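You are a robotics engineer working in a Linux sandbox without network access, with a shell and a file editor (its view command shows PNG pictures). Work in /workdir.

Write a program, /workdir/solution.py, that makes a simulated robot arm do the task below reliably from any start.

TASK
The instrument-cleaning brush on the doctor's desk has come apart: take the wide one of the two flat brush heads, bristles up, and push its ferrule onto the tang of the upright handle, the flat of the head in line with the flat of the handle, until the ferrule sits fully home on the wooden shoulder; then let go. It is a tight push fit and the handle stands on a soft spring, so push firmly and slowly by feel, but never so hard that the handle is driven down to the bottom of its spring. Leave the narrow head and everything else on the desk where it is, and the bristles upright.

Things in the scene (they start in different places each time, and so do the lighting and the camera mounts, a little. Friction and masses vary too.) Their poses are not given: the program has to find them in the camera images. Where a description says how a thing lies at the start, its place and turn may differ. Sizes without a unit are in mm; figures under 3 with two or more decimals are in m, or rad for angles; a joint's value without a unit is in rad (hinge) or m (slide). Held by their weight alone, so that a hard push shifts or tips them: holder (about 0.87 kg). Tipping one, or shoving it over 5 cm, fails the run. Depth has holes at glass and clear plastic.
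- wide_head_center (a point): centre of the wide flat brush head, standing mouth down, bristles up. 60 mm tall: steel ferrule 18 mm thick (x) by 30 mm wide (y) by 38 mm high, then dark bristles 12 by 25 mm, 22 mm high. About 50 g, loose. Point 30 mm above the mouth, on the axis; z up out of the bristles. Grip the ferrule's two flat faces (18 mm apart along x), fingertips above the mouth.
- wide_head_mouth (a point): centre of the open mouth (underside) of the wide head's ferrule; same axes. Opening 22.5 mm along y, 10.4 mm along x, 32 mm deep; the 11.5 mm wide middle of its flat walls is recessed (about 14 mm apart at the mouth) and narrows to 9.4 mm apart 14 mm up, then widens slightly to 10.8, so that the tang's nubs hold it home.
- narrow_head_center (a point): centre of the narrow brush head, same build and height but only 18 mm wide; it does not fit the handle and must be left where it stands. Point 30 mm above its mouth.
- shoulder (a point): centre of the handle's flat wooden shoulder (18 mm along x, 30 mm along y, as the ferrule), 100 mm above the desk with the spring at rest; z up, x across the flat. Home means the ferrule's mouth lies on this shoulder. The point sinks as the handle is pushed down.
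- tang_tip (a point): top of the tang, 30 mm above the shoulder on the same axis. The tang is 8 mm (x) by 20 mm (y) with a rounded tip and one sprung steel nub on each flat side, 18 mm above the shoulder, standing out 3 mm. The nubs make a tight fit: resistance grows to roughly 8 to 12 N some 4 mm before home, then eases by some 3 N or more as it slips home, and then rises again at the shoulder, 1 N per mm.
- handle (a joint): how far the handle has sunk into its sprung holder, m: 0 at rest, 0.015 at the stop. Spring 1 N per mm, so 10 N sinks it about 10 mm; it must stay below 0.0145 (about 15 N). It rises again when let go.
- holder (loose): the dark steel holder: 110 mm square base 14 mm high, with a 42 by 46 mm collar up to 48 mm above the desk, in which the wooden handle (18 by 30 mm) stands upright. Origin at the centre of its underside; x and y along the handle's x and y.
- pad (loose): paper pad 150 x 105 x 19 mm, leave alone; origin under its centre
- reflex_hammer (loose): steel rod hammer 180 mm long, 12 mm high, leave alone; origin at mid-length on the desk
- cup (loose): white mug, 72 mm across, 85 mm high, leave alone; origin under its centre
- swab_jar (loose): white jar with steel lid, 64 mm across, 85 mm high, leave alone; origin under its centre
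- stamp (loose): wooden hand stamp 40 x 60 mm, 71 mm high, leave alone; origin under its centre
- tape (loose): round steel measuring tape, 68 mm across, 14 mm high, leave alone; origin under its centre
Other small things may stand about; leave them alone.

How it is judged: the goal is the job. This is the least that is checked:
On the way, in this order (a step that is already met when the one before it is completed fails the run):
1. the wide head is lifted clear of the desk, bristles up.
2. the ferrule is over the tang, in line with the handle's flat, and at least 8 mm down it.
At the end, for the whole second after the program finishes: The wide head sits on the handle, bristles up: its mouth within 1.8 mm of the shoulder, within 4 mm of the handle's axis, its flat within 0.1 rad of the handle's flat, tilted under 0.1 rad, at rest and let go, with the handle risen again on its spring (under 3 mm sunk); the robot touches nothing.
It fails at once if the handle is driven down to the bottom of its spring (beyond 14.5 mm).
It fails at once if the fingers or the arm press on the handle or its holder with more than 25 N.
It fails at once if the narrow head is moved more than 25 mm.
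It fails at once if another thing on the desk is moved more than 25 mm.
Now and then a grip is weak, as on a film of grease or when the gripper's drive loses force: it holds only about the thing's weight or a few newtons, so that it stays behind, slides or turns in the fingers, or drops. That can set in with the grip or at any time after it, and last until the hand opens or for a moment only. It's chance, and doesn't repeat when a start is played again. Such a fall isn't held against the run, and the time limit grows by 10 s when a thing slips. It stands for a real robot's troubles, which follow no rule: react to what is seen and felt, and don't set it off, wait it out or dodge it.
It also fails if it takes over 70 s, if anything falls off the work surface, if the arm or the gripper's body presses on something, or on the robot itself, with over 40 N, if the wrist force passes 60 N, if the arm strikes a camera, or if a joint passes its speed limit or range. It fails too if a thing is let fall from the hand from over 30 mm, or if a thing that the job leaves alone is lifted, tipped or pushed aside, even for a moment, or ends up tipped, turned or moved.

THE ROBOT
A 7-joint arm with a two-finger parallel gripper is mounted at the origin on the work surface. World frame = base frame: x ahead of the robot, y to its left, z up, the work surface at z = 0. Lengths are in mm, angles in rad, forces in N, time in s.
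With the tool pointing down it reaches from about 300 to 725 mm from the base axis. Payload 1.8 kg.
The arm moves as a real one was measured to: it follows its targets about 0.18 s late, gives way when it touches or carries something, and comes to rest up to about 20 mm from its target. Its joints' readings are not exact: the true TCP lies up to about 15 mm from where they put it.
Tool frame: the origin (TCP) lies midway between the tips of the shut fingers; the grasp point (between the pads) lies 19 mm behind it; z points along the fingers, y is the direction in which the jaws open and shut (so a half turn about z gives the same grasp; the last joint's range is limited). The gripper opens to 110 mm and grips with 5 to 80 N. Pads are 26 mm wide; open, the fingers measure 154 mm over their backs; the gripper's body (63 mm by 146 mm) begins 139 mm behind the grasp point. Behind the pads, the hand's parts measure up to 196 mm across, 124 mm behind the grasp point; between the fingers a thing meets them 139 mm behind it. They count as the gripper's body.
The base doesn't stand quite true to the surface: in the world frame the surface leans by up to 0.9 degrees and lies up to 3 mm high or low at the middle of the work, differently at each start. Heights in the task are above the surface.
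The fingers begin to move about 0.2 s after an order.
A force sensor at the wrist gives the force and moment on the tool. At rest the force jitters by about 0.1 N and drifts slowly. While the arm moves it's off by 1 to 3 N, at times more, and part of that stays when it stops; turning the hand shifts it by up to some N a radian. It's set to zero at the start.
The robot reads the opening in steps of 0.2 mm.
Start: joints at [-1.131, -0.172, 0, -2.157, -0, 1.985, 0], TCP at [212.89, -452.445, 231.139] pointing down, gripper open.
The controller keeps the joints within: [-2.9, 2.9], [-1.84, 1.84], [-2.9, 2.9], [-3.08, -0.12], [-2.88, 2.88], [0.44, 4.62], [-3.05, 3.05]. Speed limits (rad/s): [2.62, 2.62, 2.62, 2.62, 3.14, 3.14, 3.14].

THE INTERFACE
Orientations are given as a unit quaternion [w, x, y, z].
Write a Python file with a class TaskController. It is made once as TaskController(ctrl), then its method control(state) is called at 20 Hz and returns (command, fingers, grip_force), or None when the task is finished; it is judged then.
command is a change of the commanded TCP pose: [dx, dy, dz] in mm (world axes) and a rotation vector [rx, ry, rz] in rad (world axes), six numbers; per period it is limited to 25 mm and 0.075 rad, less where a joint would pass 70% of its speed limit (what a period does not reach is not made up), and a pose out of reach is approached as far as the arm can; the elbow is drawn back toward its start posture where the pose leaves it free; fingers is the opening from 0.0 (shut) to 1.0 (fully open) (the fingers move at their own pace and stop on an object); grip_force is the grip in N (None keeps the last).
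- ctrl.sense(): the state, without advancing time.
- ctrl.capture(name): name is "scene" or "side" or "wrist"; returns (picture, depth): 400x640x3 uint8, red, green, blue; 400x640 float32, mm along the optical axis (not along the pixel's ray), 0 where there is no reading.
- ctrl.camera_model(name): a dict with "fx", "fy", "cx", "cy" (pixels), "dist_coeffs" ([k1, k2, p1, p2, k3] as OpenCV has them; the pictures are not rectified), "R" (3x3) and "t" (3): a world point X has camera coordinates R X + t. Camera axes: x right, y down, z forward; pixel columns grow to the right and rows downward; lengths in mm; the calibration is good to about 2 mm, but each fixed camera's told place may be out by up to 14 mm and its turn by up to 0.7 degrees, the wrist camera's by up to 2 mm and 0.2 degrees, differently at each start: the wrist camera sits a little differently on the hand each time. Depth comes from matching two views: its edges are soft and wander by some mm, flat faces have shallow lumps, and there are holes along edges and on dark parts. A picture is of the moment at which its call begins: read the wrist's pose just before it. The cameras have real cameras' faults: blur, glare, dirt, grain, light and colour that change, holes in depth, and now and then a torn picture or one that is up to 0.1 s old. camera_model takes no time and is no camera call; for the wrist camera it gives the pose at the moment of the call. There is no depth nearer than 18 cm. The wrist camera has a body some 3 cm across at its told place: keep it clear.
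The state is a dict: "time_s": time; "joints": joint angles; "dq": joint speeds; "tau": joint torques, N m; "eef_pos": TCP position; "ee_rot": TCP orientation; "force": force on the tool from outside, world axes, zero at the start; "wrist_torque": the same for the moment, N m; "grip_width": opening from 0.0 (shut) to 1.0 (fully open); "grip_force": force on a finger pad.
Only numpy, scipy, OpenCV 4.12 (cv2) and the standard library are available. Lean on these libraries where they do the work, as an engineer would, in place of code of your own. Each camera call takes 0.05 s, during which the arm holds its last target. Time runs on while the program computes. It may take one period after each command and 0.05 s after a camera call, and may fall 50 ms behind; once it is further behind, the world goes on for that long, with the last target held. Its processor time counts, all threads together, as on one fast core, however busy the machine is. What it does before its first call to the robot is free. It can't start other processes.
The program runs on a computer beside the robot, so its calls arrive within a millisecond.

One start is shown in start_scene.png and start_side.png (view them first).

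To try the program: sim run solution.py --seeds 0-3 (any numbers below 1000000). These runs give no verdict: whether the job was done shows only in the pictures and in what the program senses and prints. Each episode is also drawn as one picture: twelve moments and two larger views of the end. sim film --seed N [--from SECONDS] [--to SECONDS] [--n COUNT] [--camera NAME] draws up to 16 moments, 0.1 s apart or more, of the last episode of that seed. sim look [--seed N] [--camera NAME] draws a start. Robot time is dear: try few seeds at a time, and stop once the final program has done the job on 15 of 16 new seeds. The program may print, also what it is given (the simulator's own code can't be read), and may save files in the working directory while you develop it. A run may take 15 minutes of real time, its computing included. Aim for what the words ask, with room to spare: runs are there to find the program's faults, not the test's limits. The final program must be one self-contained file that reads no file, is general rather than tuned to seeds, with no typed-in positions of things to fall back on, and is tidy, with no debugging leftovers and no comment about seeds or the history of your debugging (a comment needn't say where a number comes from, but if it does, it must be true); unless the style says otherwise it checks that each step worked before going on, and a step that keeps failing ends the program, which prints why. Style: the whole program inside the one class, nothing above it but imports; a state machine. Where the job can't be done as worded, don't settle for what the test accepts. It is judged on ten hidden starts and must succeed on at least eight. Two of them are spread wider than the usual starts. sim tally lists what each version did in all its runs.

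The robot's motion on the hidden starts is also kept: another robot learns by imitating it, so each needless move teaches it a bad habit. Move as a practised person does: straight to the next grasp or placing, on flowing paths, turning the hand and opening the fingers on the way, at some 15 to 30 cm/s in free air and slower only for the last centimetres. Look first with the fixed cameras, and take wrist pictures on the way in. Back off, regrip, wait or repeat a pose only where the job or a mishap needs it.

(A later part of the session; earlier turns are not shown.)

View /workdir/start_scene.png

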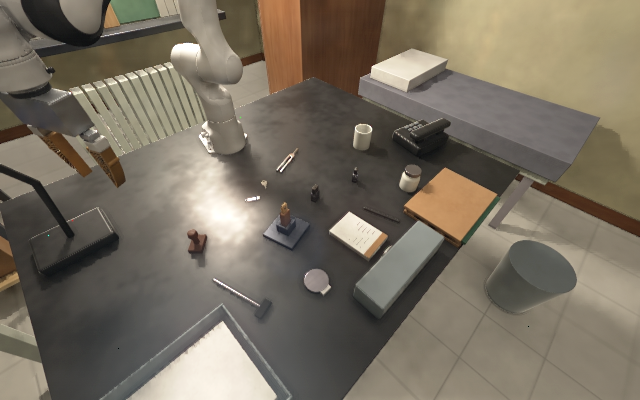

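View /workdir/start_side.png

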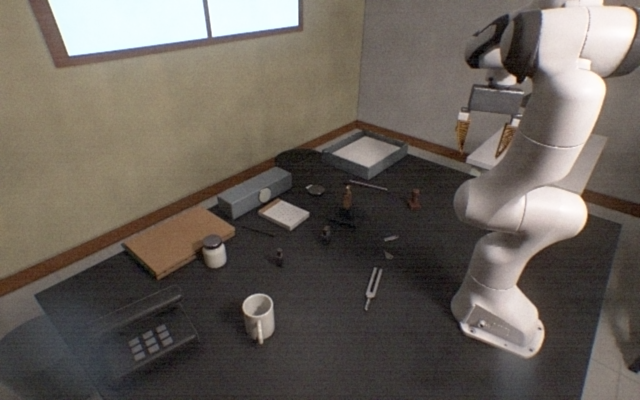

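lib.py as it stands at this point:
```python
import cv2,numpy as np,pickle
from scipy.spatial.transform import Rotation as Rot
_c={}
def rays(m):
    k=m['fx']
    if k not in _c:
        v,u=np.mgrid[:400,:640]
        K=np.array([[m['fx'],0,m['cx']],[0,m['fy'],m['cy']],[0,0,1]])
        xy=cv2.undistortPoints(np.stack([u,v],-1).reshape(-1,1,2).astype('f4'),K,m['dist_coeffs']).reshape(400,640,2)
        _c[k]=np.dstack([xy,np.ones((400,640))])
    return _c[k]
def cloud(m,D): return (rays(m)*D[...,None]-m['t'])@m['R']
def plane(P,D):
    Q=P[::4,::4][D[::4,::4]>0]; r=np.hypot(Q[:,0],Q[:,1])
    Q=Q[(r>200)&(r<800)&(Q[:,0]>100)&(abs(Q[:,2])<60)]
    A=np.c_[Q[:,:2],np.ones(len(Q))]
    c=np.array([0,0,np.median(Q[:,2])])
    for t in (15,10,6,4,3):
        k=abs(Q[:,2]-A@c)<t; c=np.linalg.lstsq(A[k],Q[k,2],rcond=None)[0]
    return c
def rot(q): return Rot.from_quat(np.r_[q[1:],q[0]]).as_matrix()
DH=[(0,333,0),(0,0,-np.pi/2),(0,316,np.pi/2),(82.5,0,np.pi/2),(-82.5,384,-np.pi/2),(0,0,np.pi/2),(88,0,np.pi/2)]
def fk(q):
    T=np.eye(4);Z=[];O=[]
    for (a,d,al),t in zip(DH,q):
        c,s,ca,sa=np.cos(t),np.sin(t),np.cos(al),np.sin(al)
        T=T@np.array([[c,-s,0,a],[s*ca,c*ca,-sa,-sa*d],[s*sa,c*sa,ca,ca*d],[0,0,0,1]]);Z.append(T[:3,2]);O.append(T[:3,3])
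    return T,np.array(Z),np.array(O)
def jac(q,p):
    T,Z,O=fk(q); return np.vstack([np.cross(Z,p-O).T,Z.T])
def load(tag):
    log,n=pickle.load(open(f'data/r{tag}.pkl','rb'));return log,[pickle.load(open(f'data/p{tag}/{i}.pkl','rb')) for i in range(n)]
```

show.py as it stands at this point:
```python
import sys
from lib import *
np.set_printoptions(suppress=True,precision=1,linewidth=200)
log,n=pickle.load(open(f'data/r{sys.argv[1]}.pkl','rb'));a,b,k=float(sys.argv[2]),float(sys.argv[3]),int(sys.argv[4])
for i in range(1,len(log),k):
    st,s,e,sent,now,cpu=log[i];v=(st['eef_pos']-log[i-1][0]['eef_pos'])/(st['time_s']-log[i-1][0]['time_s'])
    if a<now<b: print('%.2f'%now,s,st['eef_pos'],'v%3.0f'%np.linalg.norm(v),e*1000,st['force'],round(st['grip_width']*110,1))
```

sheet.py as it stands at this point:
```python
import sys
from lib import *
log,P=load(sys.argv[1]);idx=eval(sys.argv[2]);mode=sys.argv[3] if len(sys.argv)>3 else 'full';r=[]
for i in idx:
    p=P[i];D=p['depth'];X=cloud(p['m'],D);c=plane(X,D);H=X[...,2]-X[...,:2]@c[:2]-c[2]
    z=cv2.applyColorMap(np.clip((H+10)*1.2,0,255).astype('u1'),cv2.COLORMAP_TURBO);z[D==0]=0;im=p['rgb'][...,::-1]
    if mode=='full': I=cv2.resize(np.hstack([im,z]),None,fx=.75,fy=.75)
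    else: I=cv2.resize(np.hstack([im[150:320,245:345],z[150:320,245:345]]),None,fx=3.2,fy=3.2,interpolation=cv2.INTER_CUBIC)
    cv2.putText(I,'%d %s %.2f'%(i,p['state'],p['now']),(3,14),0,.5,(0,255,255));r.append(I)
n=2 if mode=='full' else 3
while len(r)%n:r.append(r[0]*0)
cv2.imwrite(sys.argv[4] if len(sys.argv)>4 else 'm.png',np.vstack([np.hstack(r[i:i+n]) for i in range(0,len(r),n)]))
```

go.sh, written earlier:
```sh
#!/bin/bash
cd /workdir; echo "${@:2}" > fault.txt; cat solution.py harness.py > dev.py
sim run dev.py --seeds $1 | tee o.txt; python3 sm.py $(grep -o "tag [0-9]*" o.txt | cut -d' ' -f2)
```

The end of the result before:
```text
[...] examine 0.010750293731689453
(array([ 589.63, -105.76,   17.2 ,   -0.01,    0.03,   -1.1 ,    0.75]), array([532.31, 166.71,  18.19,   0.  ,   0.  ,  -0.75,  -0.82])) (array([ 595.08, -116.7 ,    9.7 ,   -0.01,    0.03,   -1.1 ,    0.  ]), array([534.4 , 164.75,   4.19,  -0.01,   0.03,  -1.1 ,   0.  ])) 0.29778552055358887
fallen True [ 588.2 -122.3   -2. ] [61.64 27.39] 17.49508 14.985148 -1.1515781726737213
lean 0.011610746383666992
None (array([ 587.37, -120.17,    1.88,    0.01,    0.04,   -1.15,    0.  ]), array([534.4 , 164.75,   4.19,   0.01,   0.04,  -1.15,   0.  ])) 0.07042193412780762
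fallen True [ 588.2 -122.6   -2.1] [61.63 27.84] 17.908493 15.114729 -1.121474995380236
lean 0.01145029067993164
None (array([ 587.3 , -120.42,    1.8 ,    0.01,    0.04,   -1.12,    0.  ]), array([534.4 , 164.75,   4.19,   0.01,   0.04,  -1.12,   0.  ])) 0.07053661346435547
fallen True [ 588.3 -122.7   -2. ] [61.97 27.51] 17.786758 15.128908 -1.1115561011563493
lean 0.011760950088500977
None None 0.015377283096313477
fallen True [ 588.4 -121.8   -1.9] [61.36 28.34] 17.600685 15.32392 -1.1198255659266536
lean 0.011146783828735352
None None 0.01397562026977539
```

```bash
cd /workdir; ./go.sh 8 drop 1.2 0.3; ./go.sh 13-14 drop 0.6 0.3; ./go.sh 15 drop 1.5 0.3
```

```text
seed 8: ran (36.13 s, 0.13 s of it while the program computed)
  peaks (forces smoothed over 0.04 s; joint_speed as a share of its limit): {'wrist_N': 10.67, 'joint_speed': 0.4}
  printed:
    reach@0.10 descend@2.00 grip@3.15 carry@3.55 5.5 s: the head was dropped
    search@5.45 examine@6.60 approach@7.75 lower@9.46 pinch@11.41 transfer@12.16 set_down@18.11 let_go@21.16 examine@22.56 reach@24.56 descend@25.41 grip@26.71 carry@27.11 align@29.01 push@30.21 release@32.81 withdraw@33.51 The wide head sits home on the handle.
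    done@34.76 
    tag 3238 slowest 0.068
seed 8 drawn, picture: /workdir/pics/film_20_8.png
1 run
3238 at130 [-0.3 -0.1] 126 [-0.4  0. ] entryF [0.6 0.2 0.4] home [ 0.6 -0.1 89.7] Fmax 10.7 Fend 10.7 gap 0.4 lat 1.1 relF 10.8 3.9 ['-0.36'] [' [ -2.07 -14.8   -0.01] 184 139 421'] ['1.913']
seed 13: ran (67.33 s, 0.33 s of it while the program computed)
  peaks (forces smoothed over 0.04 s; joint_speed as a share of its limit): {'wrist_N': 17.87, 'joint_speed': 0.7}
  printed:
    reach@0.10 descend@3.91 grip@5.06 carry@5.46 6.8 s: the head was dropped
    search@6.81 examine@7.96 10.0 s: the head is not to be found
    search@9.96 examine@10.81 approach@12.21 lower@15.26 pinch@17.21 transfer@17.96 set_down@19.71 let_go@22.56 examine@23.96 approach@24.51 lower@26.22 pinch@28.17 transfer@28.87 set_down@33.62 let_go@35.72 examine@37.12 reach@39.12 descend@39.27 40.0 s: the fingers met something on the way down
    search@40.02 examine@40.97 approach@41.97 lower@44.38 pinch@46.33 transfer@47.08 47.6 s: the head was dropped
    search@47.58 examine@48.73 approach@50.38 lower@51.88 pinch@53.83 transfer@54.58 55.1 s: the head was dropped
    search@55.08 examine@56.23 approach@58.08 lower@59.38 pinch@61.33 transfer@62.08 Giving up: out of time in state transfer
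    done@66.03 
    tag 3064 slowest 0.116
seed 14: ran (9.52 s, 0.17 s of it while the program computed)
  peaks (forces smoothed over 0.04 s; joint_speed as a share of its limit): {'wrist_N': 2.79, 'joint_speed': 0.35}
  printed:
    reach@0.10 descend@2.96 grip@4.11 carry@4.51 5.8 s: the head was dropped
    search@5.81 examine@6.96 Giving up: the fallen head lies where it cannot be picked up
    done@8.11 
    tag 6380 slowest 0.075
seed 13 drawn, picture: /workdir/pics/film_22_13.png
seed 14 drawn, picture: /workdir/pics/film_22_14.png
2 run
3064 no push
6380 no push
seed 15: ran (35.93 s, 0.13 s of it while the program computed)
  peaks (forces smoothed over 0.04 s; joint_speed as a share of its limit): {'wrist_N': 9.71, 'joint_speed': 0.51}
  printed:
    reach@0.10 descend@2.95 grip@4.20 carry@4.60 align@6.45 6.8 s: the head was dropped
    search@6.80 examine@7.95 approach@9.25 lower@11.21 pinch@13.16 transfer@13.91 set_down@18.01 let_go@21.16 examine@22.56 reach@24.56 descend@25.46 grip@26.66 carry@27.06 align@28.36 push@29.91 release@32.61 withdraw@33.31 The wide head sits home on the handle.
    done@34.56 
    tag 4157 slowest 0.061
seed 15 drawn, picture: /workdir/pics/film_23_15.png
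1 run
4157 at130 [-0.6 -0.5] 126 [-0.6 -0.5] entryF [0.3 0.5 0.4] home [ 1.3 -0.4 90.6] Fmax 10.4 Fend 10.0 gap 0.5 lat 1.3 relF 10.3 4.3 ['-0.48'] [' [ -2.91 -14.24  -0.01] 183 147 426'] ['1.03']
```

```bash
cd /workdir; python3 -c "
from lib import *
for t in (3064,6380):
  l,P=load(t);print([(i,p['state'][:4],round(p['now'],1)) for i,p in enumerate(P) if p['name']=='wrist'][8:100])"; awk '$1<42' data/r3064.txt | grep -v "holder\|fit\|fingers" | cut -c1-150; grep fallen data/r6380.txt; python3 show.py 3064 1.5 4.2 4; python3 show.py 3064 36.5 40.5 2; python3 sheet.py 6380 'range(-8,0)' full m2.png
```

View /workdir/m2.png

```text
[(10, 'reac', 2.6), (11, 'reac', 2.9), (12, 'reac', 3.2), (13, 'reac', 3.5), (14, 'reac', 3.8), (15, 'desc', 4.1), (16, 'desc', 4.3), (17, 'desc', 4.5), (18, 'desc', 4.7), (19, 'desc', 4.9), (20, 'carr', 5.7), (21, 'carr', 6.0), (22, 'carr', 6.3), (23, 'carr', 6.6), (24, 'carr', 6.8), (25, 'sear', 7.9), (26, 'exam', 9.3), (27, 'exam', 9.5), (28, 'exam', 9.6), (29, 'exam', 9.8), (30, 'exam', 9.9), (31, 'sear', 10.8), (32, 'exam', 12.0), (33, 'exam', 12.2), (34, 'lowe', 15.2), (35, 'lowe', 15.5), (36, 'lowe', 15.7), (37, 'lowe', 16.0), (38, 'lowe', 16.2), (39, 'lowe', 16.5), (40, 'lowe', 16.7), (41, 'set_', 19.7), (42, 'exam', 24.3), (43, 'exam', 24.5), (44, 'lowe', 26.2), (45, 'lowe', 26.4), (46, 'lowe', 26.7), (47, 'lowe', 26.9), (48, 'lowe', 27.2), (49, 'lowe', 27.4), (50, 'lowe', 27.7), (51, 'set_', 33.6), (52, 'exam', 38.9), (53, 'exam', 39.1), (54, 'reac', 39.2), (55, 'desc', 39.5), (56, 'desc', 39.7), (57, 'desc', 39.9), (58, 'sear', 40.8), (61, 'exam', 41.8), (62, 'exam', 41.9), (63, 'lowe', 44.3), (64, 'lowe', 44.6), (65, 'lowe', 44.8), (66, 'lowe', 45.1), (67, 'lowe', 45.3), (68, 'lowe', 45.6), (69, 'lowe', 45.8), (70, 'sear', 48.7), (71, 'exam', 50.2), (72, 'exam', 50.3), (73, 'lowe', 51.8), (74, 'lowe', 52.1), (75, 'lowe', 52.3), (76, 'lowe', 52.6), (77, 'lowe', 52.8), (78, 'lowe', 53.1), (79, 'lowe', 53.3), (80, 'sear', 56.2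), (81, 'exam', 57.9), (82, 'exam', 58.0), (83, 'lowe', 59.3), (84, 'lowe', 59.6), (85, 'lowe', 59.8), (86, 'lowe', 60.1), (87, 'lowe', 60.3), (88, 'lowe', 60.6), (89, 'lowe', 60.8)]
[(10, 'reac', 2.6), (11, 'reac', 2.9), (12, 'desc', 3.2), (13, 'desc', 3.4), (14, 'desc', 3.6), (15, 'desc', 3.8), (16, 'desc', 4.0), (17, 'carr', 4.7), (18, 'carr', 5.0), (19, 'carr', 5.3), (20, 'carr', 5.6), (21, 'carr', 5.8), (22, 'sear', 6.9), (23, 'exam', 7.9), (24, 'exam', 8.1)]
1.76 reach flat 0 65
2.66 reach top [13.1 10.6] 59.73204
2.66 reach head 260 [514.7  79.5   4.1] [-0.0072  0.0204  0.9998] 1.92
2.96 reach top [25.6 11.5] 60.249832
2.96 reach head 291 [654.6 246.9   3.5] [-0.0114  0.018   0.9998] 1.003
2.96 reach top [11.9 11.7] 60.1482
2.96 reach head 291 [517.4  82.2   4.9] [-0.0114  0.018   0.9998] 1.738
3.26 reach top [24.7 12.8] 60.38582
3.26 reach head 270 [656.3 247.9   4.6] [-0.0152  0.0159  0.9998] 0.962
3.26 reach top [14.2 11. ] 59.750214
3.26 reach head 270 [519.5  84.5   5.2] [-0.0152  0.0159  0.9998] 3.239
3.56 reach top [24.  12.9] 60.365456
3.56 reach head 162 [658.1 249.    5.5] [-0.0174  0.0149  0.9997] 1.079
3.86 reach top [24.5 13.1] 60.510796
3.86 reach head 34 [657.5 249.2   5.8] [-0.0174  0.0151  0.9997] 1.008
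4.16 descend top [25.3 12.5] 60.525166
4.16 descend head 24 [657.  249.4   6. ] [-0.0167  0.015   0.9997] 1.016
4.36 descend top [24.2 12.4] 60.47404
4.36 descend head 57 [656.6 249.5   6. ] [-0.0159  0.0148  0.9998] 0.998
4.56 descend top [25.3 11.7] 60.335617
4.56 descend head 123 [656.3 250.1   6.1] [-0.0156  0.0144  0.9998] 1.018
4.76 descend top [24.5 12.2] 60.460064
4.76 descend head 118 [655.2 251.    6.3] [-0.0152  0.0138  0.9998] 0.977
4.96 descend top [25.2 12.1] 60.511223
4.96 descend head 75 [654.2 251.7   6.3] [-0.0144  0.0136  0.9998] 0.996
7.96 search fallen False [767.8 212.2   2.6] [47.67581232 23.40440591] 33.197624 29.618206 -0.38901138530080814
10.81 search fallen True [604.3 173.4   4.9] [62.67132315 18.86429888] 26.613913 29.429237 -2.719713205988107
12.06 examine fallen True [605.2 173.6   5.2] [61.2871141  19.37097056] 26.512962 29.444582 -2.7079707401676556
12.21 examine fallen True [605.4 173.4   5.2] [61.04072662 19.09671806] 26.519459 29.301527 -2.7083592955182922
15.26 lower fallen True [604.7 175.2   6.1] [60.77477983 17.36355078] 26.316563 29.458298 -2.7006725462889953
15.51 lower fallen True [605.2 175.4   6.1] [59.94195812 17.17056099] 26.263176 29.696533 -2.70862356136254
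15.76 lower fallen True [605.5 175.8   5.9] [59.67945816 18.18949195] 26.385258 29.403732 -2.683352341186531
16.01 lower fallen True [604.7 177.4   6.1] [60.96390476 17.65087522] 26.868027 29.641167 -2.6996877611341827
16.26 lower fallen True [604.5 178.6   6. ] [61.21893574 17.81832205] 26.968458 29.667133 -2.6871907268745776
16.51 lower fallen True [604.2 179.5   6.1] [59.93732486 17.32389765] 27.077953 29.714024 -2.701610006243162
16.76 lower fallen True [603.2 180.3   6.1] [60.28453629 17.3178644 ] 27.041801 29.777077 -2.6933313048053042
24.36 examine fallen True [667.5 245.8   6.9] [59.41822379 17.44896404] 26.596205 29.474367 -2.744614819292651
24.51 examine fallen True [666.3 245.    7. ] [60.06962378 17.69841282] 26.69094 29.330452 -2.7285476662871324
26.22 lower fallen True [659.9 252.9   8.5] [63.92452927 16.95531147] 26.24818 29.506937 -2.7222673832366313
26.47 lower fallen True [660.5 253.2   8.1] [63.74365415 18.30964171] 26.633352 29.4507 -2.7336920445983486
26.72 lower fallen True [659.4 253.5   8.2] [61.78747486 17.52430476] 26.667046 29.309189 -2.7160846177613505
26.97 lower fallen True [658.5 254.6   8.3] [63.11839044 17.69451039] 26.357176 29.418127 -2.727522135171193
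27.22 lower fallen True [657.6 255.8   8.4] [63.73090245 17.12282351] 26.375452 29.252655 -2.70177790436888
27.47 lower fallen True [656.7 256.4   8.4] [63.48566044 17.21242542] 26.821774 29.326065 -2.7201792337096617
27.72 lower fallen True [655.5 256.9   8.6] [62.89327145 17.199193  ] 26.838594 29.799963 -2.713903932302614
39.12 examine top [23.9 12.4] 60.305084
39.12 examine head 13 [643.4 233.7   7.1] [-0.0168  0.0155  0.9997] 1.767
39.27 reach top [23.7 12.5] 60.371956
39.27 reach head 4 [644.1 233.1   7. ] [-0.0168  0.0155  0.9997] 1.759
39.57 descend top [24.4 11.8] 60.434837
39.57 descend head 330 [643.1 233.4   6.6] [-0.0155  0.0156  0.9998] 1.867
41.82 examine fallen True [600.9 224.4   7.2] [59.67732635 28.82611084] 15.171186 17.677813 -2.855637207031613
41.97 examine fallen True [601.  224.8   7.5] [59.54047378 29.4778447 ] 15.158911 17.7111 -2.846397625159449
6.96 search fallen True [707.3  95.8   2.3] [58.85928529 29.1882485 ] 17.751308 15.051445 0.40853145878279307
7.96 examine fallen True [709.5  97.3   5. ] [59.21940337 27.7769165 ] 17.728596 15.027058 0.42687464601207115
8.11 examine fallen True [709.3  97.8   4.9] [58.11001795 28.22048941] 17.509491 15.03804 0.4285353169203585
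1.66 reach [ 373.  -185.4  231.3] v247 [ 1.2  1.7 -1.2  6.5  1.2 -1.4] [ 0.6 -0.2 -0.8] 110.0
1.91 reach [ 406.5 -129.7  231.7] v257 [ 2.7  3.7 -3.9 11.1  2.2 -0.5] [-0.7 -1.6  0.9] 110.0
2.16 reach [442.5 -71.  217.3] v291 [ 1.6  2.7 -1.6  7.8  3.2 -0.8] [ 0.1  0.  -0.3] 110.0
2.41 reach [477.1 -15.6 198.1] v276 [ 1.9  5.1 -2.4 18.8 -1.3 -4. ] [0.1 0.4 0.1] 110.0
2.66 reach [504.8  32.  181. ] v261 [ 2.2  5.5 -2.  14.2 -1.2 -5.2] [-0.   0.6  0.3] 110.0
2.86 reach [540.7  89.3 160.8] v296 [ 1.3  4.2 -2.1  8.5 -0.4 -4.7] [ 0.6 -0.4  0.5] 110.0
3.11 reach [577.1 149.7 139.9] v297 [-0.2  1.5 -1.8  4.1  2.2 -5.4] [-1.7  0.1  0.8] 110.0
3.36 reach [613.6 205.7 120.7] v289 [-1.7  2.3 -3.   2.8 -3.2 -2.4] [ 0.   0.8 -0.3] 51.3
3.61 reach [639.8 251.   99.7] v164 [-1.3 -3.4  4.3 -2.2 -4.9  3.7] [ 0.9  1.8 -1.1] 44.0
3.86 reach [648.8 257.9  97.9] v 22 [-2.1  0.2  1.8 -5.3 -2.7  5.2] [0.3 0.6 0.6] 44.0
4.06 descend [648.9 255.7 100.2] v 18 [-0.1  0.   0.3 -0.7 -1.4 -0.4] [-0.3 -0.3 -0.1] 44.0
36.57 let_go [635.4 242.3  36.9] v 40 [21.1 10.  11.   5.5  7.2  3.1] [ 0.3 -0.2 -1.8] 39.1
36.67 let_go [636.9 242.7  47.9] v141 [19.6  9.6 13.6  5.7  8.3  5.3] [ 0.6  0.3 -2.7] 39.1
36.77 let_go [637.  242.9  71.2] v259 [19.5  9.4  9.4  5.3  7.8  3.5] [-0.1  0.1 -1.2] 39.1
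36.87 let_go [637.8 242.2 100.1] v292 [18.7 10.1  3.5  6.9 11.2  4.5] [ 0.9  0.3 -0.6] 39.1
36.97 let_go [637.4 241.4 127. ] v258 [19.1 10.8  0.5  9.4 14.8  5.6] [0.1 0.7 1. ] 39.1
37.07 let_go [634.9 241.8 148.4] v199 [21.6 10.5  0.5  9.  13.2  4.5] [-1.1 -0.6  1.6] 39.1
37.17 examine [634.3 242.5 162.9] v130 [22.2  9.8  2.4  6.8 11.4  3.5] [ 0.1 -0.   1.4] 39.1
37.27 examine [635.6 242.4 172.4] v 85 [20.9  9.9  3.6  5.2 11.4  3.8] [0.  0.3 0.6] 39.1
37.37 examine [636.  241.8 177.5] v 40 [20.5 10.7  3.5  2.1  8.7  4.3] [ 0.5 -0.5  0.3] 48.3
37.47 examine [634.7 240.9 178.4] v 21 [21.6 12.1  3.7 -1.4  2.7  2.4] [ 0.4 -1.  -0.7] 84.6
37.57 examine [633.1 240.7 177.2] v 18 [23.1 13.4  5.  -2.8 -5.6 -1.2] [-0.3 -0.7 -0.5] 106.8
37.67 examine [636.1 243.7 175.7] v 53 [19.9 11.9  6.5  1.  -2.4  1. ] [ 1.  -1.3 -0.9] 109.5
37.77 examine [636.4 249.7 177.8] v 70 [19.2  7.7  4.4  2.7 -0.1 -3.2] [ 1.3  0.  -0.6] 110.0
37.87 examine [634.4 254.  182.3] v 58 [20.9  5.4 -0.1  5.7  0.7 -6.7] [-0.5  0.3  1.6] 110.0
37.97 examine [634.2 255.9 183.7] v 14 [20.6  5.5 -1.6  4.7  3.5 -4.3] [-0.2  0.8  1.2] 110.0
38.07 examine [633.9 256.3 180.4] v 44 [20.6  7.1  1.7  1.8  0.3 -3.9] [-0.5 -0.3  0.2] 110.0
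38.17 examine [631.6 256.8 175.7] v 53 [22.6  8.6  5.9  2.4 -7.5 -5. ] [ 1.  -0.2 -0.8] 110.0
38.27 examine [628.3 258.9 174.5] v 37 [ 25.5   8.5   6.    2.8 -13.5  -6.8] [ 0.4  0.1 -0.7] 110.0
38.37 examine [627.7 261.3 176. ] v 27 [ 25.8   8.2   2.9   3.6 -10.7  -5. ] [0.2 0.5 0.1] 110.0
38.47 examine [627.6 263.1 175.7] v 21 [25.5  8.4  1.2  3.5 -6.5 -2.7] [0.3 0.2 0.6] 110.0
38.57 examine [626.1 264.8 173.1] v 37 [26.7  8.6  1.7  2.9 -4.  -2.7] [-0.2 -0.2 -0.2] 110.0
38.67 examine [625.5 267.7 170.9] v 38 [27.   7.3  1.9  0.2  0.7 -3.4] [-0.8  0.9 -0.2] 110.0
38.77 examine [626.3 270.5 169.3] v 28 [26.   5.7  2.  -4.   4.1 -3.3] [0.  0.8 0.9] 110.0
38.87 examine [626.2 270.4 167.6] v 18 [26.   6.4  2.8 -5.   1.4 -2.3] [ 0.1  0.8 -0.2] 110.0
39.02 examine [627.3 268.8 166.5] v 15 [24.8  8.4  3.4 -5.7  0.6  0.9] [ 0.6  0.3 -0.3] 110.0
39.17 reach [628.3 267.1 167.2] v 13 [23.8 10.1  2.7 -4.4  1.5  3.4] [ 0.4 -0.1  0.2] 110.0
39.32 descend [628.4 266.2 167.1] v  7 [23.2  9.1  1.  -2.7  0.2  2.7] [0.2 0.4 0.1] 110.0
39.42 descend [629.4 263.  164.1] v 66 [20.4  4.9 -2.9 -0.3 -0.4 -0. ] [0.6 1.9 1.5] 84.1
39.57 descend [631.1 254.3 150.3] v201 [ 16.3   3.1  -0.7 -10.1   8.5   7. ] [0.3 1.8 1.7] 51.3
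39.67 descend [621.9 224.4 111.4] v360 [21.6 14.8  6.6 -4.4 -0.5 12.6] [-0.2 -0.5 -2.3] 44.3
39.82 descend [618.3 217.4  85.7] v141 [24.1 17.1  5.3  2.5 -4.1 10. ] [ 0.4 -1.5 -0.4] 44.0
39.97 descend [619.4 227.6  76.5] v133 [23.3  4.2  0.2 -2.6  2.1 -2.8] [0.8 1.8 0.2] 44.0
40.07 search [622.9 230.3  63.4] v 87 [-4.1 -0.2  4.5 -5.7  9.8 -0.7] [-0.9  2.2 18.4] 44.0
40.17 search [627.4 228.4  65. ] v 39 [-8.5  1.7  3.1 -8.3 21.7  3.3] [1.9 1.7 9.2] 44.0
40.27 search [615.3 224.7  67.4] v172 [ 3.5  5.4  2.7 -4.4  5.9  5.9] [1.3 0.4 1.4] 44.0
40.37 search [599.6 220.8  72.2] v145 [19.2  9.3  2.4  1.2 -6.   3.1] [-1.2 -0.3 -0.6] 44.0
40.47 search [597.7 221.2  78.7] v 65 [21.1  8.9  2.1  0.7 -1.9  1.1] [-0.2  0.2  0.4] 44.0
```

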